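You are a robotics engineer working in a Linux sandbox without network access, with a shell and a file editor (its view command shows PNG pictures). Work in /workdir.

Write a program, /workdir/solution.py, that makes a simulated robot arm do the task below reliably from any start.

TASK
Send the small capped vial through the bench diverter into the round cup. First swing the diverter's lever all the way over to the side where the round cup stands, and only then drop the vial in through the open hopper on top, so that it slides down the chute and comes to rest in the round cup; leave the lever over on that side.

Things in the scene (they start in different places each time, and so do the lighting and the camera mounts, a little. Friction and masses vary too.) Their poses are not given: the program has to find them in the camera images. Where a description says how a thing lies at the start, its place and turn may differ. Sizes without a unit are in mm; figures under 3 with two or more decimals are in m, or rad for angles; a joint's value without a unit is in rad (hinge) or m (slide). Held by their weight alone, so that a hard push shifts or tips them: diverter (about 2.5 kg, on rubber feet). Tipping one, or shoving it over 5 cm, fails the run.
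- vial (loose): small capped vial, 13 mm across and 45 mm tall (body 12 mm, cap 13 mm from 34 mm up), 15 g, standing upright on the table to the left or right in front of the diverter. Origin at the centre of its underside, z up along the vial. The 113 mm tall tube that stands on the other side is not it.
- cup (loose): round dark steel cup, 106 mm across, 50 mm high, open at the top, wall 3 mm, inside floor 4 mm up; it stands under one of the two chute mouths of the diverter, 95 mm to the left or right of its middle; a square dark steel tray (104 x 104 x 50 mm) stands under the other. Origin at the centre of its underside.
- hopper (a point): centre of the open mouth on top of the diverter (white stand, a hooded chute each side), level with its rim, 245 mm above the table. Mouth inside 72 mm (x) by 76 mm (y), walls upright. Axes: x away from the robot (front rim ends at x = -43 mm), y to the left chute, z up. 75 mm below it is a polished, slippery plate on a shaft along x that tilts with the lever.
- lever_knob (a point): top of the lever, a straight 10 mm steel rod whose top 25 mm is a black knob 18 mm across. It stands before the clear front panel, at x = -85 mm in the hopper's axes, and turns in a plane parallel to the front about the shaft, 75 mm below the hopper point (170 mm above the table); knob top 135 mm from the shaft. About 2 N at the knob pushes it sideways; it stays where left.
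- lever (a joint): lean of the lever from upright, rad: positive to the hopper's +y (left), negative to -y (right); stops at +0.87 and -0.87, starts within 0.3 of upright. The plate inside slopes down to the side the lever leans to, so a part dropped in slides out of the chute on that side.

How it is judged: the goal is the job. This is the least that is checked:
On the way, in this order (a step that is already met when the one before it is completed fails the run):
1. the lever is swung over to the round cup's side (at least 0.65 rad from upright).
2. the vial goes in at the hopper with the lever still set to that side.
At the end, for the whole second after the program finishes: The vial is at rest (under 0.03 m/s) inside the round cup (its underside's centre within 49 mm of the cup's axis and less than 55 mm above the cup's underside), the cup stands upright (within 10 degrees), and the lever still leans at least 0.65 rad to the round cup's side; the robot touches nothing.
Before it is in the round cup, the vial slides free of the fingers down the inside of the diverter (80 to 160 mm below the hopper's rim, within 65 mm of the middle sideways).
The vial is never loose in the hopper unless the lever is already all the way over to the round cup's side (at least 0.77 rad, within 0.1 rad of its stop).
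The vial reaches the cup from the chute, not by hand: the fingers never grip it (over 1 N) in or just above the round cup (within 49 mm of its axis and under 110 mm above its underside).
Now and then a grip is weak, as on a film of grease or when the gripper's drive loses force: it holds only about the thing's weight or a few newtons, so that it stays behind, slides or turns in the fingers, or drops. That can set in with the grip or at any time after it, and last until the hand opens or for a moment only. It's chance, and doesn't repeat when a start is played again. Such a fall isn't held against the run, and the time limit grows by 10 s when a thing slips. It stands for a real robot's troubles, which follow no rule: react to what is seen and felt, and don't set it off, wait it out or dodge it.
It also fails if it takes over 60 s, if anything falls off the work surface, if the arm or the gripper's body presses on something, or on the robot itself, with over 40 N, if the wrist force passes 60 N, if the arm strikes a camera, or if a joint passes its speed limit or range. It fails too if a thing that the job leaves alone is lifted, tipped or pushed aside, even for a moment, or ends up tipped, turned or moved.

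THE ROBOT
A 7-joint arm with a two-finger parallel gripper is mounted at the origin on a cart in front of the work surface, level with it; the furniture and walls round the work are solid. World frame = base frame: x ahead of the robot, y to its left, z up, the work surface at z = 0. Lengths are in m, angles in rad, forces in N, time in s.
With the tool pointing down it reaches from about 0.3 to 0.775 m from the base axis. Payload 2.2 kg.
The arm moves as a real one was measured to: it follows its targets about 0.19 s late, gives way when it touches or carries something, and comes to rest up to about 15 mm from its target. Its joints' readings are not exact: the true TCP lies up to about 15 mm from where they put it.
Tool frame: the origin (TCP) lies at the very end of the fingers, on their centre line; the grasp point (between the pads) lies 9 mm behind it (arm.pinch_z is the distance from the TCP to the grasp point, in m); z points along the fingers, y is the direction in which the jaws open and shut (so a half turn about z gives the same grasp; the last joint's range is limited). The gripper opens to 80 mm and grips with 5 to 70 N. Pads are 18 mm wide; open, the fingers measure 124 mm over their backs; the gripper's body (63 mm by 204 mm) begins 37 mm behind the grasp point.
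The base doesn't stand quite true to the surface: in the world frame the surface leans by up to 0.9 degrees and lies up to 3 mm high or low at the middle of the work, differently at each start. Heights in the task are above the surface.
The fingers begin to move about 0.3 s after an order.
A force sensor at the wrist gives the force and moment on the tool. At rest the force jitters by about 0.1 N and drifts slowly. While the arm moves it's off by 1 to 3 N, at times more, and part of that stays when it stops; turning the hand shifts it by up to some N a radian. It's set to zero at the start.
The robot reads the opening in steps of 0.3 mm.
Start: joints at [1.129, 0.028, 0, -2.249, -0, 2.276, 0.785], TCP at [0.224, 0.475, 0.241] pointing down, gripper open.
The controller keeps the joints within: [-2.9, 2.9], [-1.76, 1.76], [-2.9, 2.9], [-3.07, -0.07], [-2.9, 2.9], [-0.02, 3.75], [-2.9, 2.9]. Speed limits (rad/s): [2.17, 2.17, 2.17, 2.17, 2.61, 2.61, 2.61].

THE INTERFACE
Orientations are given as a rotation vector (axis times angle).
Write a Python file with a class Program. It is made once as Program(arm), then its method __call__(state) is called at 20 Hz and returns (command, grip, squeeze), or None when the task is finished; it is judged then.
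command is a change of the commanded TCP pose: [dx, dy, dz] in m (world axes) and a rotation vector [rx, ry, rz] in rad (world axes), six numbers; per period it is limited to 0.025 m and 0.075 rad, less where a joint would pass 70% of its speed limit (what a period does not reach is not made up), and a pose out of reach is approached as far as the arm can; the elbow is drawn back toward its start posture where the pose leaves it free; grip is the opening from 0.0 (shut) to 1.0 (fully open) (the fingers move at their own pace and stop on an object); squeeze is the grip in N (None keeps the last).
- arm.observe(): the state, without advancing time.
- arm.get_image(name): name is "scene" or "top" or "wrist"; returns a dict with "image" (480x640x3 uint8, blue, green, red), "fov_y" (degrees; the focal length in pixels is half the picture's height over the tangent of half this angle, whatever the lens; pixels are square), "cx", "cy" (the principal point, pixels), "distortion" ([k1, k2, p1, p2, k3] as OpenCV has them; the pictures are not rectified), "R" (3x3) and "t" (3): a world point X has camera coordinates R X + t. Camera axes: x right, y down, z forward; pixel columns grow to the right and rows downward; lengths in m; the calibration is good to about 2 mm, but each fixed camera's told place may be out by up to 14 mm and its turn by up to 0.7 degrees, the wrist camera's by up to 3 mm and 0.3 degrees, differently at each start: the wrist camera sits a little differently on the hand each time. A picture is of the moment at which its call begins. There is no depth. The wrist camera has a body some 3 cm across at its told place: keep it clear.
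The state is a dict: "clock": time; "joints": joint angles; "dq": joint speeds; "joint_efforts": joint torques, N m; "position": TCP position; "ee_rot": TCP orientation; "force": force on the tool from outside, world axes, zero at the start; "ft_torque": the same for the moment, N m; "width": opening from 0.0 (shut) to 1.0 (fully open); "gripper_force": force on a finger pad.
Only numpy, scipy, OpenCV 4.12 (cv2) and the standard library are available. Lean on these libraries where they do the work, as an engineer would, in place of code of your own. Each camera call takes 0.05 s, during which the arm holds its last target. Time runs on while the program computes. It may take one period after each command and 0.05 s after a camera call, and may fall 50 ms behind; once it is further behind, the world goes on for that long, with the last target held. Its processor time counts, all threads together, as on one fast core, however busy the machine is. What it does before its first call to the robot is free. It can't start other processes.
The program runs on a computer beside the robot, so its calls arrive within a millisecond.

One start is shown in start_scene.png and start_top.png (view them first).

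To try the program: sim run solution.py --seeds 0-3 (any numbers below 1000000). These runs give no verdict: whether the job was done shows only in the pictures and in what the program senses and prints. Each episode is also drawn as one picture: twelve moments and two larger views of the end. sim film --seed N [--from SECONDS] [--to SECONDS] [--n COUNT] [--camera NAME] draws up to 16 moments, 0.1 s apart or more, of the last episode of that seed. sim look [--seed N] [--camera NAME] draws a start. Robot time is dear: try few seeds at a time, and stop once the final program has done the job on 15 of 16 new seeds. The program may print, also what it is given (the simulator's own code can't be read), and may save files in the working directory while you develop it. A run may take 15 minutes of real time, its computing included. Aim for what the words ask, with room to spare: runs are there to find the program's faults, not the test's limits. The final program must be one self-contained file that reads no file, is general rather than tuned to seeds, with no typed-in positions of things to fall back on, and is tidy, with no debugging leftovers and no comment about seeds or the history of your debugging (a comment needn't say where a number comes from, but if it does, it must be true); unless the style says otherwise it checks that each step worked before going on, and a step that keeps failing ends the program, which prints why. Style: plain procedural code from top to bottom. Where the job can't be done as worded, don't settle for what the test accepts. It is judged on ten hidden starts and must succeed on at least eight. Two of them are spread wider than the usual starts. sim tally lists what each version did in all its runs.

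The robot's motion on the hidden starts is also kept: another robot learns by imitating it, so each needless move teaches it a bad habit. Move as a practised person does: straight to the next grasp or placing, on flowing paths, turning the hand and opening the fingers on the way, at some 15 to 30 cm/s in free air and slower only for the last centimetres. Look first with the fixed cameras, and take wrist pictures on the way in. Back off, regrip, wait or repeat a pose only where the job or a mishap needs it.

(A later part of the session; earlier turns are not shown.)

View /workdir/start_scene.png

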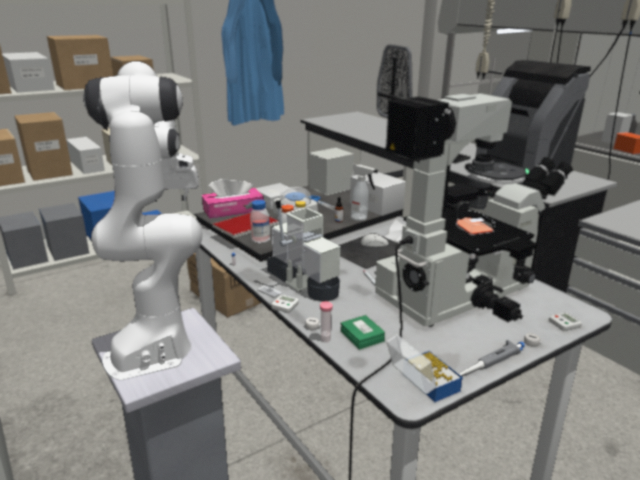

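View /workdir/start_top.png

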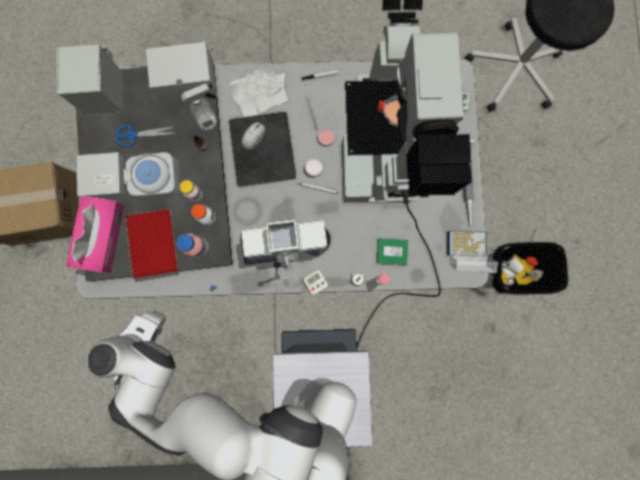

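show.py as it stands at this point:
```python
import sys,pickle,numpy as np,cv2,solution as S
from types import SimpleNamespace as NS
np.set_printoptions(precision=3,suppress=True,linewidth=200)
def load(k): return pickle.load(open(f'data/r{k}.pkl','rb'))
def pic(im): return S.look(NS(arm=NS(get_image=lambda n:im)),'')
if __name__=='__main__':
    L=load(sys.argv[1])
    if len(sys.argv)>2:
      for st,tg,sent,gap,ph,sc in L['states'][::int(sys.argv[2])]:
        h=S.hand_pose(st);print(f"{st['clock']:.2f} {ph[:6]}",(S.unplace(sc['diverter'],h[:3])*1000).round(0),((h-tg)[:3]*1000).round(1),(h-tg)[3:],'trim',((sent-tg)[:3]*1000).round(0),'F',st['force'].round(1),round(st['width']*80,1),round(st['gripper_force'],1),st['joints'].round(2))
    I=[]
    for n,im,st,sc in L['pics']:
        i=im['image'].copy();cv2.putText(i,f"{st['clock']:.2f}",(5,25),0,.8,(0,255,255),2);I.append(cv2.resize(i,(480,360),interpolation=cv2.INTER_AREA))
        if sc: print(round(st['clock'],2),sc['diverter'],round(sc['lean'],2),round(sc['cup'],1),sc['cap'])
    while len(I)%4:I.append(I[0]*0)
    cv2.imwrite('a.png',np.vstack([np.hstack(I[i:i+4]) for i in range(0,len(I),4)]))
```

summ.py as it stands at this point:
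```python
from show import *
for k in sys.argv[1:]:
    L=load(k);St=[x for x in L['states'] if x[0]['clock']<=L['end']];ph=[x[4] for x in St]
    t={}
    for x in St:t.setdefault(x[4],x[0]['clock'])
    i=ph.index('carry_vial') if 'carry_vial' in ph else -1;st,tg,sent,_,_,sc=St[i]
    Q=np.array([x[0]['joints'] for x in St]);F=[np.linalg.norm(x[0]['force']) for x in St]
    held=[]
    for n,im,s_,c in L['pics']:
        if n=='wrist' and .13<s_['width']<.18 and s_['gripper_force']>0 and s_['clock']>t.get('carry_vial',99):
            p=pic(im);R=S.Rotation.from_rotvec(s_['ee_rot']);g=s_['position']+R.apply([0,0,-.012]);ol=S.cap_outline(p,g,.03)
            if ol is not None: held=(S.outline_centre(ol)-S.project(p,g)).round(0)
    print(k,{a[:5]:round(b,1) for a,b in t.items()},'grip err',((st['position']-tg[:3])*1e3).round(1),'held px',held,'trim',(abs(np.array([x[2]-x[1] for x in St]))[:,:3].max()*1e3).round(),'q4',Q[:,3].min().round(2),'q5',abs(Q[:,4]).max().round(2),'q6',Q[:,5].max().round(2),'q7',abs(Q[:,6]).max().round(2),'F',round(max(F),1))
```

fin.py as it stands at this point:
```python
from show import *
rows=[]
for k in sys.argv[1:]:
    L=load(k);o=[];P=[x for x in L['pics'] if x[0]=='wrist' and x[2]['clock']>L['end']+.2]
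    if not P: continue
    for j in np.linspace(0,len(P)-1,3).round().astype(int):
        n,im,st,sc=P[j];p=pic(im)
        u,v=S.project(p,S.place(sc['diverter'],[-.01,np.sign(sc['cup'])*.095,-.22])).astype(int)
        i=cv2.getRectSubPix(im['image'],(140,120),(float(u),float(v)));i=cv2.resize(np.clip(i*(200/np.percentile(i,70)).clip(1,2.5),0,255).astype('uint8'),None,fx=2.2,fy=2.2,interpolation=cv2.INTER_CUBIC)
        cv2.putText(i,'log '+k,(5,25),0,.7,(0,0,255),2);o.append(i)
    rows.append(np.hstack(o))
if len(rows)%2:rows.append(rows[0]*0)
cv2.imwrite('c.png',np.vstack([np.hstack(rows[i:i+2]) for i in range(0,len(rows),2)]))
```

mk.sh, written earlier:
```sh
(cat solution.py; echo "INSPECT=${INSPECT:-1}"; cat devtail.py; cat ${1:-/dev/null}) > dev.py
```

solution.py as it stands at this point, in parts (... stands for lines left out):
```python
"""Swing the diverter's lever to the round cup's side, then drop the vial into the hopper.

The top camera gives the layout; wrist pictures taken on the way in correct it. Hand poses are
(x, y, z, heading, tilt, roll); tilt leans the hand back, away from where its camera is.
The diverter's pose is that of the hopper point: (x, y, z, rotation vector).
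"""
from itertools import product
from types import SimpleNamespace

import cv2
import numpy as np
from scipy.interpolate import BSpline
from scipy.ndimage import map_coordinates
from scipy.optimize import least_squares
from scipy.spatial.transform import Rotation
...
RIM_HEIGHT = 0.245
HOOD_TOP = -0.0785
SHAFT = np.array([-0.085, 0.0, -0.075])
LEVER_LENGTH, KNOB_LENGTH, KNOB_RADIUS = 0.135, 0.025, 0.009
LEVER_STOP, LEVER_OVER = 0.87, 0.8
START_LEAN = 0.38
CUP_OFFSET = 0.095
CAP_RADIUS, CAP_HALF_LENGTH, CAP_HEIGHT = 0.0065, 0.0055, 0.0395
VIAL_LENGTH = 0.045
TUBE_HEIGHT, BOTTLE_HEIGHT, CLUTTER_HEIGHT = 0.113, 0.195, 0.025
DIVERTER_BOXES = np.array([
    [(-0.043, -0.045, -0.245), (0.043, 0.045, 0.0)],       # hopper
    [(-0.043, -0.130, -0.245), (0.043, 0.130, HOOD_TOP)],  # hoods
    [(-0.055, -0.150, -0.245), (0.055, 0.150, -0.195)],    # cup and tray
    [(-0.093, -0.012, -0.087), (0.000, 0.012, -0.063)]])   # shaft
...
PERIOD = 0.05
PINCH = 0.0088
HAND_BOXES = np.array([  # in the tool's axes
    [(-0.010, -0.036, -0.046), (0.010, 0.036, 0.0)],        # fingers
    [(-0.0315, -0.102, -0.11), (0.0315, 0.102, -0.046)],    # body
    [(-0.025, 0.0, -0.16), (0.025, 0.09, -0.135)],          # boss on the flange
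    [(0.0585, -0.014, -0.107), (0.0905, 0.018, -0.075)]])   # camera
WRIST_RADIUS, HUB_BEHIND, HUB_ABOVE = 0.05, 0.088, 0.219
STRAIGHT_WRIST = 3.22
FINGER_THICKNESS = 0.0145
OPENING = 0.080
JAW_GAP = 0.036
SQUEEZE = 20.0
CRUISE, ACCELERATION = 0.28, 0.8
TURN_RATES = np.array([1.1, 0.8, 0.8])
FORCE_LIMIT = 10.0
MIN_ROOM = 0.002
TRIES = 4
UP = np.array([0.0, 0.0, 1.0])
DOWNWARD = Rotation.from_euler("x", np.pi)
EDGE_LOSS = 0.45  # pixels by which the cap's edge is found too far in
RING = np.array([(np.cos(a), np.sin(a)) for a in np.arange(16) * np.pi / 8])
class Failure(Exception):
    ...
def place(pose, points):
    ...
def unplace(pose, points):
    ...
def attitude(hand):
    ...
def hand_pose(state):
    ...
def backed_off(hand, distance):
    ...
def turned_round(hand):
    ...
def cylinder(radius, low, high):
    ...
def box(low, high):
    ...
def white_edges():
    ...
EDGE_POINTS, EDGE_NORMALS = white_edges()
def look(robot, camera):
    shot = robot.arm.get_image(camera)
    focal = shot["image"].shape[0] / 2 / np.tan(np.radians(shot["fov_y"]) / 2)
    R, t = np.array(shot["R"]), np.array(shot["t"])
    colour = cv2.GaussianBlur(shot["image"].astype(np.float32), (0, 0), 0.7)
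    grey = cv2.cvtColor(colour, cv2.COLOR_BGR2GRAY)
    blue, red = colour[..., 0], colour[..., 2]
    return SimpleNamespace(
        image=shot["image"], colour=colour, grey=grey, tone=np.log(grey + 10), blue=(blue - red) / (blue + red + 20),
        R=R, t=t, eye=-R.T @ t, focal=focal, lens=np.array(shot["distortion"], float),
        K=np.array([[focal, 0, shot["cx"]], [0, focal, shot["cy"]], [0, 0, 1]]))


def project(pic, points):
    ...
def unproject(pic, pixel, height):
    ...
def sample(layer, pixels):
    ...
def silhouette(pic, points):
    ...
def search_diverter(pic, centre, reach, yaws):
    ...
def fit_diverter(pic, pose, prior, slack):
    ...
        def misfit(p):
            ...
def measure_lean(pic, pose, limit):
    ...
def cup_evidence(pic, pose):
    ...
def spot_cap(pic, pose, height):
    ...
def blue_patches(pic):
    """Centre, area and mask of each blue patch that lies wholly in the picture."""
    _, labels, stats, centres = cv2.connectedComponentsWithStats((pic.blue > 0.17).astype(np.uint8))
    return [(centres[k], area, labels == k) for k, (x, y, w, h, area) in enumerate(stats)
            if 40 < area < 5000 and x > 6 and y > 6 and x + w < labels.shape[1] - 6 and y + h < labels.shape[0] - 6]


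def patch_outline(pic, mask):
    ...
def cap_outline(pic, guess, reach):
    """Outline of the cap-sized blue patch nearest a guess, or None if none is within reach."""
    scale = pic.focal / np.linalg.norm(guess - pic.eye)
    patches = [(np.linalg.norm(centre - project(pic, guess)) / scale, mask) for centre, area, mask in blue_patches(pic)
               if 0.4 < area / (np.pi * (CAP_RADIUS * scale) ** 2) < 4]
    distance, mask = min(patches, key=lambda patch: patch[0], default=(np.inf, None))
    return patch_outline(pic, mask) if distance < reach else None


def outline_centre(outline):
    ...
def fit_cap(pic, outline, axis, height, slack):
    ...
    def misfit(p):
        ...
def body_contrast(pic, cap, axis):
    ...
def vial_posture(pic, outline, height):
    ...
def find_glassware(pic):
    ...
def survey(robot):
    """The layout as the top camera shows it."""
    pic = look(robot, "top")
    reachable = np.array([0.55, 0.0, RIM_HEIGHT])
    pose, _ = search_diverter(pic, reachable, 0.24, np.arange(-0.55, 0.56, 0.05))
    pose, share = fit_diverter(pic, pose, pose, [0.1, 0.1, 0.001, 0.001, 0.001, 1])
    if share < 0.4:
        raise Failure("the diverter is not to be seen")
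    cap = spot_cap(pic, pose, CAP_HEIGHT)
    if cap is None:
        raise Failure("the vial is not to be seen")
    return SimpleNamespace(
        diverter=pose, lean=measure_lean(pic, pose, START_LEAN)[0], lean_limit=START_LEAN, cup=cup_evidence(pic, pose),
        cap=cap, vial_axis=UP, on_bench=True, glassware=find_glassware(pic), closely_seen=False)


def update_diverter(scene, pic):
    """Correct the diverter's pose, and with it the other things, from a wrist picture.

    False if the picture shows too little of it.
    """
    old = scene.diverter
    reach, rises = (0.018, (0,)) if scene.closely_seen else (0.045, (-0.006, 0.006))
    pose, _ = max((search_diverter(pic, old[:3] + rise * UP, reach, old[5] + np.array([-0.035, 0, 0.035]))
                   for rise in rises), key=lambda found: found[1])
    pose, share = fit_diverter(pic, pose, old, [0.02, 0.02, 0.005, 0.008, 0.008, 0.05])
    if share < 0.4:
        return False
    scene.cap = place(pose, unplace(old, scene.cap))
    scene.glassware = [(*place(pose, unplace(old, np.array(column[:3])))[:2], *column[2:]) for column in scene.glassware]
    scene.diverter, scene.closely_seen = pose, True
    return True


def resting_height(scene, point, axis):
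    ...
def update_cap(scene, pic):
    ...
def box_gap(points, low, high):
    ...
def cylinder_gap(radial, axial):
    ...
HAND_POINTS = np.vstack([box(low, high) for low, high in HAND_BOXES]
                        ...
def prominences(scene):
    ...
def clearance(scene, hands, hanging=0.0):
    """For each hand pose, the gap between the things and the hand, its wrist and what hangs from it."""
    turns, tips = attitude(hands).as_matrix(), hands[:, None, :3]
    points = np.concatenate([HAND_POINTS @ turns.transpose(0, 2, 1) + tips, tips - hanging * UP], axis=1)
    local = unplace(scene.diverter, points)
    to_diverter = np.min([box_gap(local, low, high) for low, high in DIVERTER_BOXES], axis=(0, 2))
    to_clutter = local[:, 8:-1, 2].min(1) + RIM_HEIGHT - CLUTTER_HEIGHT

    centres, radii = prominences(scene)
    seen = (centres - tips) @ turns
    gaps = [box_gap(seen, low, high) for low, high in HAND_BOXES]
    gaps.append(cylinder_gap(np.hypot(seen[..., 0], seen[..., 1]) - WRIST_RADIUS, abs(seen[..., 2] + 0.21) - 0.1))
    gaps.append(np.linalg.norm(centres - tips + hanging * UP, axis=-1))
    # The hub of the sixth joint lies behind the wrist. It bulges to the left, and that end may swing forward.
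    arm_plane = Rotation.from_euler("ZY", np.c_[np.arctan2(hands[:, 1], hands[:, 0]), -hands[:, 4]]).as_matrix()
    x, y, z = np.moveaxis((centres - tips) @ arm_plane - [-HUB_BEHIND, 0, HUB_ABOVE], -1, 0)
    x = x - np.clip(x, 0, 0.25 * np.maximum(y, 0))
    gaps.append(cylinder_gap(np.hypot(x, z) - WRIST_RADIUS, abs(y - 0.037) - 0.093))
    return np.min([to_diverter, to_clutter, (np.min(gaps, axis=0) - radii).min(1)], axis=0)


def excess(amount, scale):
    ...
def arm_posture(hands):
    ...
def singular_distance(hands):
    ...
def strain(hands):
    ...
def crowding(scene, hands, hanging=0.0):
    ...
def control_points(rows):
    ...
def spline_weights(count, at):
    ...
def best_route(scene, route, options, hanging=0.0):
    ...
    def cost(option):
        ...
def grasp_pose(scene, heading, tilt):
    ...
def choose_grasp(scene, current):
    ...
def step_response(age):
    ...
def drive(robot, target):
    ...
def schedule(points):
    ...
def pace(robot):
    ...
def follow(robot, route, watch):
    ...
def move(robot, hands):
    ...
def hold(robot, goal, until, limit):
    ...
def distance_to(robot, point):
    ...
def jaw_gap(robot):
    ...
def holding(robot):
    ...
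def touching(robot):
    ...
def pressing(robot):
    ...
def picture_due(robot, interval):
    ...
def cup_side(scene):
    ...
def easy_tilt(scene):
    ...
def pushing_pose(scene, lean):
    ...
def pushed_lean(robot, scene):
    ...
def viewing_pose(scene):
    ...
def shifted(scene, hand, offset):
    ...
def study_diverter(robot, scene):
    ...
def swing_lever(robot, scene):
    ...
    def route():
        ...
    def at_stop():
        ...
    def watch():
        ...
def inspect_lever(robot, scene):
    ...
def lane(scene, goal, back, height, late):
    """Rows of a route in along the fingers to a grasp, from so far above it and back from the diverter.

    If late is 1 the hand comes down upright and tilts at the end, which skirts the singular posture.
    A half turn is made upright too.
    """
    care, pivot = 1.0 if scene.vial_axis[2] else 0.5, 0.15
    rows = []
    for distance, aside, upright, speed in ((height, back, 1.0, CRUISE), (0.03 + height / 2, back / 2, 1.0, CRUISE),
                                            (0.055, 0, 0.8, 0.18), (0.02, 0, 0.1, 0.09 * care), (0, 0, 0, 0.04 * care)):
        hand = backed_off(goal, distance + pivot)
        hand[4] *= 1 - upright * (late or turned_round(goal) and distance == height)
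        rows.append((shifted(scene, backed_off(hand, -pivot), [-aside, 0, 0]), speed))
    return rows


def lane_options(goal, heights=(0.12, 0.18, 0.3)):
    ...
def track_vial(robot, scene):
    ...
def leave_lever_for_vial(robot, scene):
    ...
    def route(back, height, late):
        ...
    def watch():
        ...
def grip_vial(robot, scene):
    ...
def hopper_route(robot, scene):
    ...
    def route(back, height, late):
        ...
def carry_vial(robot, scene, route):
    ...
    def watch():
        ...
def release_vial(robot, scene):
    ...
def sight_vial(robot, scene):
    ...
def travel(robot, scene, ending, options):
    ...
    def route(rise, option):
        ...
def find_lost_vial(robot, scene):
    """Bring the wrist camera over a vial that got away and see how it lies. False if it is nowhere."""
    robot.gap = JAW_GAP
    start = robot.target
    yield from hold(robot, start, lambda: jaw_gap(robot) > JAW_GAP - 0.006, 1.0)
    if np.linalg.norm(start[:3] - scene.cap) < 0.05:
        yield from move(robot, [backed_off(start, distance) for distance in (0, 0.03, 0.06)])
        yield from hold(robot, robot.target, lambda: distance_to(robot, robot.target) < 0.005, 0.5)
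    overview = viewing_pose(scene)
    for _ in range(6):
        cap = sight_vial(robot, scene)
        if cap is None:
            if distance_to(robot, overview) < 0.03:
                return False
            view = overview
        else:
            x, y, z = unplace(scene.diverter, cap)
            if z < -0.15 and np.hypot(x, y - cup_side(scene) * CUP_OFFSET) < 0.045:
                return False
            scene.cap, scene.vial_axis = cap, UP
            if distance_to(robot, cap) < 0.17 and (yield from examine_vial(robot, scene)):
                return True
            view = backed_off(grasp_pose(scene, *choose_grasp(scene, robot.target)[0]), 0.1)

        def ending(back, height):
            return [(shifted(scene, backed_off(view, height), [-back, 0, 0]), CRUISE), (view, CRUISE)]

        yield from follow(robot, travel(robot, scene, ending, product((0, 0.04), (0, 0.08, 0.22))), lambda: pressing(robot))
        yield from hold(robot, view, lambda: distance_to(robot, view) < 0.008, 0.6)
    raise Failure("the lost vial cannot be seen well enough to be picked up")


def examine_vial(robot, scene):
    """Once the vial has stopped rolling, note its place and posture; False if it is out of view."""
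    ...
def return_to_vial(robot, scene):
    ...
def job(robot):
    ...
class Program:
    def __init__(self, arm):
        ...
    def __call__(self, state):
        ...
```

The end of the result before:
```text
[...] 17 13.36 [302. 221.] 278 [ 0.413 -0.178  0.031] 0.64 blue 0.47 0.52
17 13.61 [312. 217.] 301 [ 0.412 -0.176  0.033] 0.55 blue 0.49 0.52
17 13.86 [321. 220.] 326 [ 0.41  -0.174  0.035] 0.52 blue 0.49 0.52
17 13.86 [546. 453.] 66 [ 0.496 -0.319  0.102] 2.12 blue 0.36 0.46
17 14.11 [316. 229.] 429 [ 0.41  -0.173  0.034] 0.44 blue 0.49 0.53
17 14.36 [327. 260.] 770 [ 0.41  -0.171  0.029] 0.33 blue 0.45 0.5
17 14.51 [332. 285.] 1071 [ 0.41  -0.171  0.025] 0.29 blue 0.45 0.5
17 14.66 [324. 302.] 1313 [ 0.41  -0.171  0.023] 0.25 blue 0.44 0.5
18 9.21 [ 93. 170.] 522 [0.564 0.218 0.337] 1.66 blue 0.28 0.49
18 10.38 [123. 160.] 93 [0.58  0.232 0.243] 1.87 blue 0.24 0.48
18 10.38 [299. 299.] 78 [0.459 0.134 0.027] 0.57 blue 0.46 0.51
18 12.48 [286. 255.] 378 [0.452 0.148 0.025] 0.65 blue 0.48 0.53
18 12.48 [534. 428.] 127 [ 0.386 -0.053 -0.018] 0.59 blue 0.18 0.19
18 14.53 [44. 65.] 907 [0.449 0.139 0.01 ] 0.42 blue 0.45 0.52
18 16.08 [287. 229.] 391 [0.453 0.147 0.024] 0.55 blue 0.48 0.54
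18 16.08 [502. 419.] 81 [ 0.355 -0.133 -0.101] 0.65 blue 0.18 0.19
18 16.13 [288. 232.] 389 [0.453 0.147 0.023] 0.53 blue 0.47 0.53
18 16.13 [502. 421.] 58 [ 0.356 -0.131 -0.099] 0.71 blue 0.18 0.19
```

```bash
cd /workdir && python3 - <<'E'
s=open('solution.py').read()
s=s.replace('''(x, y, z, heading, tilt, roll); tilt leans the hand back, away from where its camera is.''','''(x, y, z, heading, tilt, roll); tilt leans the hand back toward the base, in the arm's plane.''')
s=s.replace('''    """Centre, area and mask of each blue patch that lies wholly in the picture."""
    _, labels, stats, centres = cv2.connectedComponentsWithStats((pic.blue > 0.17).astype(np.uint8))
    return [(centres[k], area, labels == k) for k, (x, y, w, h, area) in enumerate(stats)
            if 40 < area < 5000 and x > 6 and y > 6 and x + w < labels.shape[1] - 6 and y + h < labels.shape[0] - 6]
''','''    """Centre, area and mask of each strongly blue patch that lies wholly in the picture."""
    _, labels, stats, centres = cv2.connectedComponentsWithStats((pic.blue > 0.17).astype(np.uint8))
    rows, columns = labels.shape
    return [(centres[k], area, labels == k) for k, (x, y, w, h, area) in enumerate(stats)
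            if 40 < area < 5000 and 6 < x < columns - w - 6 and 6 < y < rows - h - 6
            and pic.blue[y:y + h, x:x + w].max() > 0.27]
''')
s=s.replace('''        image=shot["image"], colour=colour, grey=grey, tone=np.log(grey + 10), blue=(blue - red) / (blue + red + 20),
        R=R, t=t, eye=-R.T @ t, focal=focal, lens=np.array(shot["distortion"], float),
''','''        image=shot["image"], colour=colour, grey=grey, tone=np.log(grey + 10),
        blue=(blue - red) / (blue + red + 20),
        R=R, t=t, eye=-R.T @ t, focal=focal, lens=np.array(shot["distortion"], float),
''')
s=s.replace('''        diverter=pose, lean=measure_lean(pic, pose, START_LEAN)[0], lean_limit=START_LEAN, cup=cup_evidence(pic, pose),
        cap=cap, vial_axis=UP, on_bench=True, glassware=find_glassware(pic), closely_seen=False)''','''        diverter=pose, closely_seen=False, cup=cup_evidence(pic, pose),
        lean=measure_lean(pic, pose, START_LEAN)[0], lean_limit=START_LEAN,
        cap=cap, vial_axis=UP, on_bench=True, glassware=find_glassware(pic))''')
s=s.replace('''    scene.glassware = [(*place(pose, unplace(old, np.array(column[:3])))[:2], *column[2:]) for column in scene.glassware]
''','''    scene.glassware = [(*place(pose, unplace(old, np.array([x, y, height])))[:2], height, radius)
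                       for x, y, height, radius in scene.glassware]
''')
s=s.replace('''    to_clutter = local[:, 8:-1, 2].min(1) + RIM_HEIGHT - CLUTTER_HEIGHT
''','''    to_clutter = local[:, :-1, 2][:, HAND_POINTS[:, 2] < 0].min(1) + RIM_HEIGHT - CLUTTER_HEIGHT
''')
s=s.replace('''    rows = []
    for distance, aside, upright, speed in ((height, back, 1.0, CRUISE), (0.03 + height / 2, back / 2, 1.0, CRUISE),
                                            (0.055, 0, 0.8, 0.18), (0.02, 0, 0.1, 0.09 * care), (0, 0, 0, 0.04 * care)):
''','''    stations = ((height, back, 1.0, CRUISE), (0.03 + height / 2, back / 2, 1.0, CRUISE),
                (0.055, 0, 0.8, 0.18), (0.02, 0, 0.1, 0.09 * care), (0, 0, 0, 0.04 * care))
    rows = []
    for distance, aside, upright, speed in stations:
''')
open('solution.py','w').write(s)
E
awk 'length>118{print FILENAME": "FNR": "length}' solution.py; python3 -m pyflakes solution.py 2>&1 | head; sed -n 14,60p solution.py; sed -n 385,575p solution.py; python3 - <<'E'
from show import *
v=[]
for k in range(19):
  L=load(k)
  for n,im,st,sc in L['pics']:
    if n=='wrist' and st['gripper_force']<1 and st['clock']<7:
        p=pic(im);u=S.project(p,sc['cap']).astype(int)
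        if 30<u[0]<610 and 30<u[1]<340: v.append((p.blue[u[1]-30:u[1]+30,u[0]-30:u[0]+30].max().round(2),k,round(st['clock'],1)))
print(sorted(v)[:12])
E
```

```text
solution.py: 284: 119
solution.py: 423: 119
solution.py: 936: 124
from scipy.optimize import least_squares
from scipy.spatial.transform import Rotation

# The things, in m and rad. Points of the diverter are in the hopper's axes.
RIM_HEIGHT = 0.245
HOOD_TOP = -0.0785
SHAFT = np.array([-0.085, 0.0, -0.075])
LEVER_LENGTH, KNOB_LENGTH, KNOB_RADIUS = 0.135, 0.025, 0.009
LEVER_STOP, LEVER_OVER = 0.87, 0.8
START_LEAN = 0.38
CUP_OFFSET = 0.095
CAP_RADIUS, CAP_HALF_LENGTH, CAP_HEIGHT = 0.0065, 0.0055, 0.0395
VIAL_LENGTH = 0.045
TUBE_HEIGHT, BOTTLE_HEIGHT, CLUTTER_HEIGHT = 0.113, 0.195, 0.025
DIVERTER_BOXES = np.array([
    [(-0.043, -0.045, -0.245), (0.043, 0.045, 0.0)],       # hopper
    [(-0.043, -0.130, -0.245), (0.043, 0.130, HOOD_TOP)],  # hoods
    [(-0.055, -0.150, -0.245), (0.055, 0.150, -0.195)],    # cup and tray
    [(-0.093, -0.012, -0.087), (0.000, 0.012, -0.063)]])   # shaft

# The robot.
PERIOD = 0.05
PINCH = 0.0088
HAND_BOXES = np.array([  # in the tool's axes
    [(-0.010, -0.036, -0.046), (0.010, 0.036, 0.0)],        # fingers
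    [(-0.0315, -0.102, -0.11), (0.0315, 0.102, -0.046)],    # body
    [(-0.025, 0.0, -0.16), (0.025, 0.09, -0.135)],          # boss on the flange
    [(0.0585, -0.014, -0.107), (0.0905, 0.018, -0.075)]])   # camera
WRIST_RADIUS, HUB_BEHIND, HUB_ABOVE = 0.05, 0.088, 0.219
STRAIGHT_WRIST = 3.22
FINGER_THICKNESS = 0.0145
OPENING = 0.080
JAW_GAP = 0.036
SQUEEZE = 20.0
CRUISE, ACCELERATION = 0.28, 0.8
TURN_RATES = np.array([1.1, 0.8, 0.8])
FORCE_LIMIT = 10.0
MIN_ROOM = 0.002
TRIES = 4

UP = np.array([0.0, 0.0, 1.0])
DOWNWARD = Rotation.from_euler("x", np.pi)
EDGE_LOSS = 0.45  # pixels by which the cap's edge is found too far in
RING = np.array([(np.cos(a), np.sin(a)) for a in np.arange(16) * np.pi / 8])


class Failure(Exception):
    x, y, _ = unplace(scene.diverter, point)
    return place(scene.diverter, [x, y, (CAP_HEIGHT if axis[2] else CAP_RADIUS) - RIM_HEIGHT])[2]


def update_cap(scene, pic):
    """Correct the cap's place from a wrist picture, if it shows the whole cap."""
    outline = cap_outline(pic, scene.cap, 0.035)
    if outline is not None:
        height = resting_height(scene, scene.cap, scene.vial_axis) if scene.on_bench else scene.cap[2]
        cap, misfit = fit_cap(pic, outline, scene.vial_axis, height, 0.002)
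        if misfit < 1.3:
            scene.cap = cap


# ---------------------------------------------------------------- planning

def box_gap(points, low, high):
    """Distance of points from a box; negative inside it."""
    beyond = np.maximum(low - points, points - high)
    return np.linalg.norm(np.maximum(beyond, 0), axis=-1) + np.minimum(beyond.max(-1), 0)


def cylinder_gap(radial, axial):
    """Distance from a cylinder of points that lie so far beyond its side and its ends."""
    return np.hypot(np.maximum(radial, 0), np.maximum(axial, 0)) + np.minimum(np.maximum(radial, axial), 0)


HAND_POINTS = np.vstack([box(low, high) for low, high in HAND_BOXES]
                        + [list(product((-0.0315, 0.0315), np.linspace(-0.08, 0.08, 9), (-0.046, -0.11)))])


def prominences(scene):
    """Centres and radii of balls for what sticks out: the lever, the diverter's corners, glassware."""
    rod = SHAFT + np.outer(np.linspace(0.04, LEVER_LENGTH - 0.004, 7), [0, np.sin(scene.lean), np.cos(scene.lean)])
    corners = np.vstack([box(low, high)[1::2] for low, high in DIVERTER_BOXES])
    balls = [(*point, KNOB_RADIUS) for point in place(scene.diverter, rod)]
    balls += [(*point, 0.0) for point in place(scene.diverter, corners)]
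    balls += [(x, y, z, radius) for x, y, height, radius in scene.glassware
              if np.hypot(x - scene.cap[0], y - scene.cap[1]) < 0.3 for z in np.linspace(0.04, height - radius / 2, 5)]
    return np.array(balls)[:, :3], np.array(balls)[:, 3]


def clearance(scene, hands, hanging=0.0):
    """For each hand pose, the gap between the things and the hand, its wrist and what hangs from it."""
    turns, tips = attitude(hands).as_matrix(), hands[:, None, :3]
    points = np.concatenate([HAND_POINTS @ turns.transpose(0, 2, 1) + tips, tips - hanging * UP], axis=1)
    local = unplace(scene.diverter, points)
    to_diverter = np.min([box_gap(local, low, high) for low, high in DIVERTER_BOXES], axis=(0, 2))
    to_clutter = local[:, :-1, 2][:, HAND_POINTS[:, 2] < 0].min(1) + RIM_HEIGHT - CLUTTER_HEIGHT

    centres, radii = prominences(scene)
    seen = (centres - tips) @ turns
    gaps = [box_gap(seen, low, high) for low, high in HAND_BOXES]
    gaps.append(cylinder_gap(np.hypot(seen[..., 0], seen[..., 1]) - WRIST_RADIUS, abs(seen[..., 2] + 0.21) - 0.1))
    gaps.append(np.linalg.norm(centres - tips + hanging * UP, axis=-1))
    # The hub of the sixth joint lies behind the wrist. It bulges to the left, and that end may swing forward.
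    arm_plane = Rotation.from_euler("ZY", np.c_[np.arctan2(hands[:, 1], hands[:, 0]), -hands[:, 4]]).as_matrix()
    x, y, z = np.moveaxis((centres - tips) @ arm_plane - [-HUB_BEHIND, 0, HUB_ABOVE], -1, 0)
    x = x - np.clip(x, 0, 0.25 * np.maximum(y, 0))
    gaps.append(cylinder_gap(np.hypot(x, z) - WRIST_RADIUS, abs(y - 0.037) - 0.093))
    return np.min([to_diverter, to_clutter, (np.min(gaps, axis=0) - radii).min(1)], axis=0)


def excess(amount, scale):
    return (np.maximum(amount, 0) / scale) ** 2


def arm_posture(hands):
    """Angles of the shoulder, the elbow and the sixth joint, for the arm kept in one plane."""
    upper_arm, forearm, shoulder_height = 0.3266, 0.3928, 0.333
    upper_arm_offset, forearm_offset = 0.2554, 0.2116
    tilt = hands[:, 4]
    out = np.hypot(hands[:, 0], hands[:, 1]) - HUB_ABOVE * np.sin(tilt) - HUB_BEHIND * np.cos(tilt)
    down = shoulder_height - hands[:, 2] - HUB_ABOVE * np.cos(tilt) + HUB_BEHIND * np.sin(tilt)
    span = np.hypot(out, down)
    at_shoulder, at_wrist = (np.arccos(np.clip((near ** 2 + span ** 2 - far ** 2) / (2 * near * span), -1, 1))
                             for near, far in ((upper_arm, forearm), (forearm, upper_arm)))
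    shoulder = np.pi / 2 + np.arctan2(down, out) - at_shoulder - upper_arm_offset
    elbow = -at_shoulder - at_wrist - upper_arm_offset - forearm_offset
    return shoulder, elbow, shoulder - elbow + tilt


def singular_distance(hands):
    """How far, in joint angle, the arm is from having its upper arm upright and its wrist straight."""
    shoulder, _, wrist = arm_posture(hands)
    return np.hypot(shoulder, wrist - STRAIGHT_WRIST)


def strain(hands):
    """A cost that grows near that singular posture, and near the ends of the elbow's and wrist's ranges."""
    _, elbow, wrist = arm_posture(hands)
    return (excess(0.36 - singular_distance(hands), 0.04) + excess(-2.92 - elbow, 0.03)
            + excess(wrist - 3.5, 0.07) + excess(wrist - 3.65, 0.005))


def crowding(scene, hands, hanging=0.0):
    room = clearance(scene, hands, hanging)
    return excess(0.028 - room, 0.007) + excess(0.008 - room, 0.001)


def control_points(rows):
    """A route from rows of (hand pose, speed limit)."""
    return np.array([(*hand, speed) for hand, speed in rows])


def spline_weights(count, at):
    """Weights of a route's control points at parameters from 0 to 1."""
    knots = np.r_[0, 0, np.linspace(0, 1, count - 1), 1, 1]
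    return BSpline.design_matrix(np.atleast_1d(at), knots, 2).toarray()


def best_route(scene, route, options, hanging=0.0):
    """Of a family of routes, the option that is shortest while leaving room."""
    def cost(option):
        points = route(*option)
        hands = (spline_weights(len(points), np.linspace(0, 1, 36)) @ points)[:, :6]
        steps = np.linalg.norm(np.diff(hands[:, :3], axis=0), axis=1)
        twisting = abs(np.diff(hands[:, 3])) @ np.clip(arm_posture(hands)[2][1:] - 2.5, 0, 1)
        under_way = np.linalg.norm(hands[:, None, :3] - hands[[0, -1], :3], axis=-1).min(1) > 0.025
        return steps @ (1 + strain(hands) + crowding(scene, hands, hanging) * under_way)[1:] + twisting

    option = min(options, key=cost)
    return lambda: route(*option)


def grasp_pose(scene, heading, tilt):
    """Pads on the cap and shoulder of a standing vial; fingertips just off the bench for a lying one."""
    hand = np.stack(np.broadcast_arrays(*scene.cap, heading, tilt, 0.0), -1)
    if scene.vial_axis[2]:
        hand[..., 2] -= 0.003
        return backed_off(hand, -PINCH)
    hand[..., :3] -= 0.01 * scene.vial_axis
    hand[..., 2] -= CAP_RADIUS - 0.002 - 0.009 * np.sin(tilt)
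    return hand


def choose_grasp(scene, current):
    """Heading and tilt that leave room round the vial with little turning, and that room.

    Close to the diverter this can mean a half turn, which puts the camera behind the hand.
    """
    if scene.vial_axis[2]:
        along, skews, skew_cost = 0.0, np.arange(-1.5, 1.51, 0.15), 0.0
    else:
        along, skews, skew_cost = np.arctan2(*scene.vial_axis[1::-1]), np.arange(-0.6, 0.61, 0.2), 25.0
    bearing = np.arctan2(scene.cap[1], scene.cap[0])
    headings = [(along + half_turns * np.pi + skew, skew) for half_turns in (-1, 0, 1, 2) for skew in skews]
    options = np.array([(heading, tilt, skew) for heading, skew in headings
                        if -1.8 < heading - bearing < 3.05 for tilt in np.arange(0, 0.61, 0.06)])
    goals = grasp_pose(scene, options[:, 0], options[:, 1])
    jaw_slope = attitude(goals).apply([0, 1, 0])[:, 2]
    turning = np.minimum((options[:, :2] - current[3:5]) ** 2 @ [1.5, 3.0], 7.0)
    straightening = 3 * np.clip((arm_posture(goals)[2] - 2.92) / 0.15, 0, 1)
    cost = (jaw_slope / 0.12) ** 2 + turning + straightening + skew_cost * options[:, 2] ** 2
    cost += (crowding(scene, goals) + strain(goals)) / 2
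    shortlist = np.argsort(cost)[:60]
    way_in = np.array([backed_off(goals[shortlist], distance) for distance in (0.04, 0.09)])
    cost = cost[shortlist] + sum(crowding(scene, hands) for hands in way_in) / 4
    best = shortlist[cost.argmin()]
    return options[best, :2], clearance(scene, np.vstack([goals[best], way_in[0, cost.argmin()]])).min()


# ---------------------------------------------------------------- moving

def step_response(age):
    """The share of a step in its target that the arm has made after some time."""
    rate, damping, delay = 9.1, 0.64, 0.1
    phase, swing = rate * np.maximum(age - delay, 0), np.sqrt(1 - damping ** 2)
    return 1 - np.exp(-damping * phase) * (np.cos(swing * phase) + damping / swing * np.sin(swing * phase))


def drive(robot, target):
    """Send one period's command toward a hand pose, making up for the arm's standing error."""
    now = robot.state["clock"]
    to_come = sum((1 - step_response(now - when)) * step for when, step in robot.steps)
    shortfall = robot.sent - to_come - hand_pose(robot.state)
    if not touching(robot):
        robot.trim = np.clip(robot.trim + (shortfall - robot.trim) * PERIOD / 0.25, -0.12, 0.12)
    step = target + robot.trim - robot.sent
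    step /= max(1, np.linalg.norm(step[:3]) / 0.024, np.linalg.norm(step[3:]) / 0.065)
    turn = attitude(robot.sent + step) * attitude(robot.sent).inv()
    robot.target, robot.sent = target, robot.sent + step
    robot.steps = robot.steps[-25:] + [(robot.arm.observe()["clock"], step)]
    yield np.r_[step[:3], turn.as_rotvec()], robot.gap / OPENING, SQUEEZE


def schedule(points):
    """Times and spline parameters for a route whose rows are a hand pose and a speed limit."""
    at = np.linspace(0, 1, 160)
    path = spline_weights(len(points), at) @ points
    steps = np.diff(path, axis=0)
[(np.float32(0.0), 3, 4.5), (np.float32(0.14), 12, 2.7), (np.float32(0.19), 5, 5.9), (np.float32(0.21), 10, 2.1), (np.float32(0.22), 13, 2.0), (np.float32(0.22), 15, 2.1), (np.float32(0.35), 3, 5.5), (np.float32(0.35), 7, 5.1), (np.float32(0.36), 7, 2.1), (np.float32(0.36), 7, 2.7), (np.float32(0.36), 8, 1.9), (np.float32(0.36), 8, 2.1)]
```

```bash
cd /workdir && python3 - <<'E'
s=open('solution.py').read()
s=s.replace('''    patches = [(np.linalg.norm(centre - project(pic, guess)) / scale, mask) for centre, area, mask in blue_patches(pic)
               if 0.4''','''    patches = [(np.linalg.norm(centre - project(pic, guess)) / scale, mask)
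               for centre, area, mask in blue_patches(pic) if 0.4''')
s=s.replace('''    balls += [(x, y, z, radius) for x, y, height, radius in scene.glassware
              if np.hypot(x - scene.cap[0], y - scene.cap[1]) < 0.3 for z in np.linspace(0.04, height - radius / 2, 5)]
''','''    for x, y, height, radius in scene.glassware:
        if np.hypot(x - scene.cap[0], y - scene.cap[1]) < 0.3:
            balls += [(x, y, z, radius) for z in np.linspace(0.04, height - radius / 2, 5)]
''')
s=s.replace('''        yield from follow(robot, travel(robot, scene, ending, product((0, 0.04), (0, 0.08, 0.22))), lambda: pressing(robot))
''','''        route = travel(robot, scene, ending, product((0, 0.04), (0, 0.08, 0.22)))
        if not (yield from follow(robot, route, lambda: pressing(robot))):
            raise Failure("the hand met something while it looked for the vial")
''')
s=s.replace("STRAIGHT_WRIST = 3.22\n","STRAIGHT_WRIST = 3.22  # the sixth joint's angle in the singular posture\n")
s=s.replace("TURN_RATES = np.array([1.1, 0.8, 0.8])\n","TURN_RATES = np.array([1.1, 0.8, 0.8])  # of heading, tilt and roll\n")
s=s.replace('''def crowding(scene, hands, hanging=0.0):
''','''def crowding(scene, hands, hanging=0.0):
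    """A cost that grows as the room round the hand shrinks."""
''')
open('solution.py','w').write(s)
E
cat > d3.py <<'E'
# development only: cut the first push short to rehearse the retry
_sw2=swing_lever; _pp=pushing_pose; _n=[0]
def swing_lever(r,s):
    _n[0]+=1
    return (yield from _sw2(r,s))
def pushing_pose(s,l): return _pp(s,min(l,.55) if _n[0]==1 else l)
E
sed -n 640,985p solution.py; sh mk.sh; sim run dev.py --seeds 100; sh mk.sh d3.py; sim run dev.py --seeds 23;  python3 summ.py 19 20; python3 fin.py 19 20
```

View /workdir/c.png

```text
def touching(robot):
    return robot.state["force"][2] > 5.0


def pressing(robot):
    return np.linalg.norm(robot.state["force"]) > FORCE_LIMIT


def picture_due(robot, interval):
    """True at most once in an interval, so that pictures do not hold up a move."""
    if robot.state["clock"] < robot.last_picture + interval:
        return False
    robot.last_picture = robot.state["clock"]
    return True


# ---------------------------------------------------------------- the steps

def cup_side(scene):
    return 1 if scene.cup > 0 else -1


def easy_tilt(scene):
    """A tilt that shows the hopper to the wrist camera without folding the arm too far."""
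    return np.clip(0.2 + 2 * (scene.diverter[0] - 0.5), 0.15, 0.42)


def pushing_pose(scene, lean):
    """Hand pose whose shut fingers touch the knob when it leans so far toward the cup."""
    radius = LEVER_LENGTH - 0.01 - 0.006 * max(lean, 0)
    y = radius * np.sin(lean) - KNOB_RADIUS * np.cos(lean) - FINGER_THICKNESS
    z = radius * np.cos(lean) + KNOB_RADIUS * max(np.sin(lean), 0)
    point = place(scene.diverter, SHAFT + [0.001, cup_side(scene) * y, z])
    return np.r_[point, scene.diverter[5], easy_tilt(scene), 0]


def pushed_lean(robot, scene):
    """The lean toward the cup of a knob that touches the fingers where they are now."""
    _, y, z = unplace(scene.diverter, robot.state["position"]) - SHAFT
    y = cup_side(scene) * y + FINGER_THICKNESS
    return np.arctan2(y, z) + KNOB_RADIUS / np.hypot(y, z)


def viewing_pose(scene):
    """A pose from which the wrist camera sees the diverter, its lever and the bench before it."""
    return np.r_[place(scene.diverter, [-0.12, 0, 0.1]), scene.diverter[5], easy_tilt(scene), 0]


def shifted(scene, hand, offset):
    """A hand pose moved along the hopper's axes."""
    return hand + np.r_[place(scene.diverter, offset) - scene.diverter[:3], 0, 0, 0]


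def study_diverter(robot, scene):
    """Correct the places of diverter and vial, the cup's side and the lever's lean from a wrist picture."""
    pic = look(robot, "wrist")
    if update_diverter(scene, pic):
        update_cap(scene, pic)
        if unplace(scene.diverter, pic.eye)[0] < -0.06:
            scene.cup += 2 * cup_evidence(pic, scene.diverter)
        lean, score = measure_lean(pic, scene.diverter, scene.lean_limit)
        if score > 1.0:
            scene.lean = lean


def swing_lever(robot, scene):
    """Come down beside the knob and push it along its arc with the shut fingers.

    True if a fingertip still feels the knob at the stop.
    """
    start = robot.target
    robot.gap = 0.0
    pad_forces = []

    def route():
        lean = min(cup_side(scene) * scene.lean, 0.65)
        beside = pushing_pose(scene, lean - 0.18)
        above = shifted(scene, beside, [-0.012, -cup_side(scene) * 0.004, 0.055])
        way_in = above + 0.4 * (start - above)
        way_in[2] = max(above[2] + 0.02, start[2])
        arc = [(pushing_pose(scene, a), 0.11 if a < 0.7 else 0.06) for a in np.linspace(lean, LEVER_STOP - 0.08, 7)]
        return control_points([(start, CRUISE), (way_in, CRUISE), (above, 0.14), (beside, 0.09), *arc,
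                               (pushing_pose(scene, LEVER_STOP + 0.04), 0.025)])

    def at_stop():
        usual = np.median(pad_forces) if len(pad_forces) > 3 else 1.0
        return pushed_lean(robot, scene) > LEVER_OVER and robot.state["gripper_force"] > 1.25 * usual + 0.08

    def watch():
        x, y, z = unplace(scene.diverter, robot.state["position"])
        if z > 0.075 and np.hypot(x, y) < 0.21 and picture_due(robot, 0.25):
            study_diverter(robot, scene)
        if robot.state["gripper_force"] > 0.2 and z < 0.06:
            pad_forces.append(robot.state["gripper_force"])
        if pressing(robot) and not at_stop():
            raise Failure("the hand met something hard on its way to the lever's stop")
        return z < 0.04 and at_stop()

    yield from follow(robot, route, watch)
    yield from hold(robot, robot.target, lambda: at_stop() or distance_to(robot, robot.target) < 0.002, 0.4)
    scene.lean_limit = LEVER_STOP + 0.1
    over = pushed_lean(robot, scene) > LEVER_OVER and robot.state["gripper_force"] > 0.2
    robot.target = np.r_[robot.state["position"], robot.target[3:]]
    return over


def inspect_lever(robot, scene):
    """Back away and look at the lever; True if it is over after all."""
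    start, view = robot.target, viewing_pose(scene)
    yield from move(robot, [start, shifted(scene, start, [-0.02, 0, 0.07]), view])
    yield from hold(robot, view, lambda: distance_to(robot, view) < 0.003, 0.6)
    study_diverter(robot, scene)
    return cup_side(scene) * scene.lean > LEVER_OVER


def lane(scene, goal, back, height, late):
    """Rows of a route in along the fingers to a grasp, from so far above it and back from the diverter.

    If late is 1 the hand comes down upright and tilts at the end, which skirts the singular posture.
    A half turn is made upright too.
    """
    care, pivot = 1.0 if scene.vial_axis[2] else 0.5, 0.15
    stations = ((height, back, 1.0, CRUISE), (0.03 + height / 2, back / 2, 1.0, CRUISE),
                (0.055, 0, 0.8, 0.18), (0.02, 0, 0.1, 0.09 * care), (0, 0, 0, 0.04 * care))
    rows = []
    for distance, aside, upright, speed in stations:
        hand = backed_off(goal, distance + pivot)
        hand[4] *= 1 - upright * (late or turned_round(goal) and distance == height)
        rows.append((shifted(scene, backed_off(hand, -pivot), [-aside, 0, 0]), speed))
    return rows


def lane_options(goal, heights=(0.12, 0.18, 0.3)):
    """A hand that is turned round does not tilt late, because its fingers would hide the vial."""
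    return product((0, 0.025, 0.05), heights, (0, 1) if goal[4] > 0.1 and not turned_round(goal) else (0,))


def track_vial(robot, scene):
    """Correct the vial's place from wrist pictures as the hand closes in. True on contact."""
    distance = distance_to(robot, scene.cap)
    if 0.018 < distance < 0.18 and picture_due(robot, 0.25 if distance > 0.06 else 0.15):
        update_cap(scene, look(robot, "wrist"))
    return pressing(robot) or touching(robot) and distance < 0.025


def leave_lever_for_vial(robot, scene):
    """Lift off the knob and bring the fingers round the vial, opening them on the way."""
    start, side = robot.target, cup_side(scene)
    lifted = shifted(scene, start, [-0.006, -side * 0.01, 0.018])
    yield from drive(robot, start)
    grasp, room = choose_grasp(scene, start)
    if room < MIN_ROOM:
        raise Failure("there is no room for the hand round the vial")

    def route(back, height, late):
        away = shifted(scene, start, [-0.05 - back, -side * 0.008, max(0.018, height - 0.22)])
        return control_points([(start, 0.15), (lifted, CRUISE), (away, CRUISE),
                               *lane(scene, grasp_pose(scene, *grasp), back, height, late)])

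    def watch():
        if distance_to(robot, start) > 0.02:
            robot.gap = JAW_GAP
        return track_vial(robot, scene)

    yield from follow(robot, best_route(scene, route, lane_options(grasp_pose(scene, *grasp))), watch)


def grip_vial(robot, scene):
    """Shut the fingers as the hand arrives or meets the bench. Gives the route to the hopper."""
    goal = robot.target
    near = 0.007 if scene.vial_axis[2] else 0.0025
    yield from hold(robot, goal, lambda: distance_to(robot, goal) < near or touching(robot), 1.5)
    if distance_to(robot, goal) > 0.015:
        raise Failure("the hand does not get to the vial")
    if touching(robot):
        goal = np.r_[goal[:2], robot.state["position"][2] + 0.002, goal[3:]]
    robot.gap = 0.0
    yield from drive(robot, goal)
    route = hopper_route(robot, scene)
    yield from hold(robot, goal, lambda: jaw_gap(robot) < 0.0145, 1.2)
    return route


def hopper_route(robot, scene):
    """Up, over the lever and down, until the vial's middle is in the centre of the hopper's mouth."""
    start = robot.target
    middle = scene.cap - (CAP_HEIGHT - VIAL_LENGTH / 2) * scene.vial_axis
    held_at = attitude(start).inv().apply(middle - start[:3])
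    heading = scene.diverter[5] + np.pi * turned_round(start)
    tilt = min(start[4], 0.1 if turned_round(start) else 0.45)

    def route(back, height, late):
        goal = np.r_[place(scene.diverter, 0.005 * UP), heading, tilt, 0]
        goal[:2] -= attitude(goal).apply(held_at)[:2]
        way_out = [(hand, min(3 * speed, CRUISE)) for hand, speed in reversed(lane(scene, start, back, height, late))]
        x, y, _ = unplace(scene.diverter, way_out[-1][0][:3])
        front = shifted(scene, goal, [np.clip(x, -0.12, 0.1), 0.6 * y, 0.075])
        return control_points([*way_out, (front, CRUISE), (shifted(scene, goal, 0.065 * UP), 0.18), (goal, 0.06)])

    return best_route(scene, route, lane_options(start), hanging=0.035)


def carry_vial(robot, scene, route):
    """Take the vial to the hopper; False if it is not in the fingers or is lost on the way."""
    start = robot.target

    def watch():
        x, y, z = unplace(scene.diverter, robot.state["position"])
        if z > 0.04 and np.hypot(x, y) < 0.14 and picture_due(robot, 0.35):
            pic = look(robot, "wrist")
            if update_diverter(scene, pic):
                lean, score = measure_lean(pic, scene.diverter, scene.lean_limit)
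                if score > 1.7 and cup_side(scene) * lean < 0.6:
                    raise Failure("the lever is no longer over on the cup's side")
        if pressing(robot) and distance_to(robot, start) > 0.02:
            raise Failure("the hand met something on its way to the hopper")
        return not holding(robot)

    if (yield from follow(robot, route, watch)):
        goal = robot.target
        if not (yield from hold(robot, goal, lambda: distance_to(robot, goal) < 0.012, 1.0)):
            raise Failure("the hand does not reach the hopper's mouth")
    return holding(robot)


def release_vial(robot, scene):
    """Let go, lift the hand clear, and see that the vial has left the fingers and the hopper."""
    start = robot.target
    robot.gap = 0.03
    if not (yield from hold(robot, start, lambda: jaw_gap(robot) > 0.022, 1.5)):
        raise Failure("the fingers do not open")
    clear = shifted(scene, start, 0.05 * UP)
    yield from move(robot, [start, (start + clear) / 2, clear])
    yield from hold(robot, clear, lambda: distance_to(robot, clear) < 0.012, 0.5)
    pic = look(robot, "wrist")
    mouth = silhouette(pic, place(scene.diverter, box((-0.036, -0.038, 0), (0.036, 0.038, 0.06))))
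    if (pic.blue[mouth] > 0.3).sum() > 60:
        raise Failure("the vial has not gone down the chute")


def sight_vial(robot, scene):
    """Where the cap is, roughly, by the wrist camera or else the top one; None if unseen."""
    pic = look(robot, "wrist")
    bench = scene.diverter[2] - RIM_HEIGHT
    sightings = []
    for _, _, mask in blue_patches(pic):
        outline = patch_outline(pic, mask)
        cap, misfit = fit_cap(pic, outline, UP, bench + 0.02, 0.05)
        misfit *= np.linalg.norm(cap - pic.eye) / pic.focal
        x, y, z = unplace(scene.diverter, cap)
        on_hood = abs(x) < 0.06 and abs(y) < 0.15 and abs(z - HOOD_TOP) < 0.05
        labels = any(np.hypot(cap[0] - gx, cap[1] - gy) < radius for gx, gy, _, radius in scene.glassware)
        if misfit < 0.0012 and not labels and (on_hood or abs(cap[2] - bench - 0.02) < 0.06):
            height = scene.diverter[2] + HOOD_TOP + CAP_RADIUS if on_hood else bench + 0.02
            sightings.append((misfit, unproject(pic, outline_centre(outline), height)))
    if sightings:
        return min(sightings, key=lambda sighting: sighting[0])[1]
    return spot_cap(look(robot, "top"), scene.diverter, 0.02)


def travel(robot, scene, ending, options):
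    """A route from where the hand is, rising first if it must, that ends with ending(back, ...)."""
    start = robot.target

    def route(rise, option):
        first = shifted(scene, start, [-option[0], 0, rise])
        return control_points([(start, CRUISE), (first, CRUISE), *ending(*option)])

    return best_route(scene, route, product((0, 0.06, 0.2), options))


def find_lost_vial(robot, scene):
    """Bring the wrist camera over a vial that got away and see how it lies. False if it is nowhere."""
    robot.gap = JAW_GAP
    start = robot.target
    yield from hold(robot, start, lambda: jaw_gap(robot) > JAW_GAP - 0.006, 1.0)
    if np.linalg.norm(start[:3] - scene.cap) < 0.05:
        yield from move(robot, [backed_off(start, distance) for distance in (0, 0.03, 0.06)])
        yield from hold(robot, robot.target, lambda: distance_to(robot, robot.target) < 0.005, 0.5)
    overview = viewing_pose(scene)
    for _ in range(6):
        cap = sight_vial(robot, scene)
        if cap is None:
            if distance_to(robot, overview) < 0.03:
                return False
            view = overview
        else:
            x, y, z = unplace(scene.diverter, cap)
            if z < -0.15 and np.hypot(x, y - cup_side(scene) * CUP_OFFSET) < 0.045:
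                return False
            scene.cap, scene.vial_axis = cap, UP
            if distance_to(robot, cap) < 0.17 and (yield from examine_vial(robot, scene)):
                return True
            view = backed_off(grasp_pose(scene, *choose_grasp(scene, robot.target)[0]), 0.1)

        def ending(back, height):
            return [(shifted(scene, backed_off(view, height), [-back, 0, 0]), CRUISE), (view, CRUISE)]

        route = travel(robot, scene, ending, product((0, 0.04), (0, 0.08, 0.22)))
        if not (yield from follow(robot, route, lambda: pressing(robot))):
            raise Failure("the hand met something while it looked for the vial")
        yield from hold(robot, view, lambda: distance_to(robot, view) < 0.008, 0.6)
    raise Failure("the lost vial cannot be seen well enough to be picked up")


def examine_vial(robot, scene):
    """Once the vial has stopped rolling, note its place and posture; False if it is out of view."""
    before = np.full(3, np.inf)
    for _ in range(15):
        pic = look(robot, "wrist")
        outline = cap_outline(pic, scene.cap, 0.05)
        if outline is None:
            return False
        scene.cap = unproject(pic, outline_centre(outline), scene.cap[2])
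        if np.linalg.norm(scene.cap - before) < 0.0012:
            scene.cap, scene.vial_axis = vial_posture(pic, outline, scene.cap[2])
            height = resting_height(scene, scene.cap, scene.vial_axis)
            scene.on_bench = scene.cap[2] < height + 0.018
            if scene.on_bench:
                scene.cap = unproject(pic, project(pic, scene.cap), height)
            return True
        before = scene.cap
        yield from hold(robot, robot.target, lambda: False, 0.15)
    return False


def return_to_vial(robot, scene):
    grasp, room = choose_grasp(scene, robot.target)
    if room < MIN_ROOM:
        raise Failure("the vial has fallen where there is no room for the hand")
    options = lane_options(grasp_pose(scene, *grasp), heights=(0.08, 0.14, 0.3))
    route = travel(robot, scene, lambda *option: lane(scene, grasp_pose(scene, *grasp), *option), options)
    yield from follow(robot, route, lambda: track_vial(robot, scene))


def job(robot):
    scene = survey(robot)

    for _ in range(TRIES):
        if (yield from swing_lever(robot, scene)) or (yield from inspect_lever(robot, scene)):
            break
    else:
        raise Failure("the lever does not go over to its stop")
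    scene.lean = cup_side(scene) * LEVER_STOP

    yield from leave_lever_for_vial(robot, scene)
seed 100: ran (22.65 s, 0.15 s of it while the program computed)
  peaks (forces smoothed over 0.04 s; joint_speed as a share of its limit): {'wrist_N': 5.5, 'joint_speed': 0.49}
  printed:
    lever True 0.88 2.23 cup 6.2
    grasp (array([2.9916, 0.42  ]), np.float64(0.00884156317319876)) vial [-0.0802  0.1505 -0.2058]
    The vial slipped from the fingers.
    posture (array([0.5321, 0.2433, 0.0435]), array([0., 0., 1.]))
    grasp (array([2.8416, 0.42  ]), np.float64(0.004440978852773872)) vial [-0.0694  0.1637 -0.2055]
    The vial slipped from the fingers.
    posture (array([0.5332, 0.2414, 0.0429]), array([0., 0., 1.]))
    grasp (array([2.8416, 0.42  ]), np.float64(0.0037566511609642087)) vial [-0.069   0.1609 -0.2055]
    The vial slipped from the fingers.
    posture (array([0.5345, 0.2397, 0.043 ]), array([0., 0., 1.]))
    grasp (array([2.8416, 0.48  ]), np.float64(0.0017153359892666184)) vial [-0.0673  0.1592 -0.2055]
    Stopped: the vial has fallen where there is no room for the hand.
    END at 21.2
    log 19
seed 100 drawn, picture: /workdir/pics/film_26_100.png
1 run
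seed 23: ran (17.45 s)
  peaks (forces smoothed over 0.04 s; joint_speed as a share of its limit): {'wrist_N': 4.12, 'joint_speed': 0.51}
  printed:
    lever False 0.536 0.83 cup 4.7
    lever True 0.894 1.68 cup 8.6
    grasp (array([-0.15,  0.  ]), np.float64(0.03342687279236492)) vial [-0.1593  0.1767 -0.2057]
    END at 14.0
    log 20
seed 23 drawn, picture: /workdir/pics/film_27_23.png
1 run
19 {'swing': 0.0, 'leave': 4.5, 'grip_': 9.2, 'carry': 9.8, 'find_': 9.8, 'retur': 11.7, '': 21.2} grip err [ 3.4  1.  -2.6] held px [] trim 15.0 q4 -2.75 q5 0.18 q6 3.31 q7 1.92 F 5.8
20 {'swing': 0.0, 'inspe': 4.0, 'leave': 7.5, 'grip_': 9.7, 'carry': 10.3, 'relea': 12.9, '': 14.0} grip err [ 2.7  1.3 -1.2] held px [ 3. 12.] trim 15.0 q4 -2.7 q5 0.2 q6 2.88 q7 1.53 F 4.7
```

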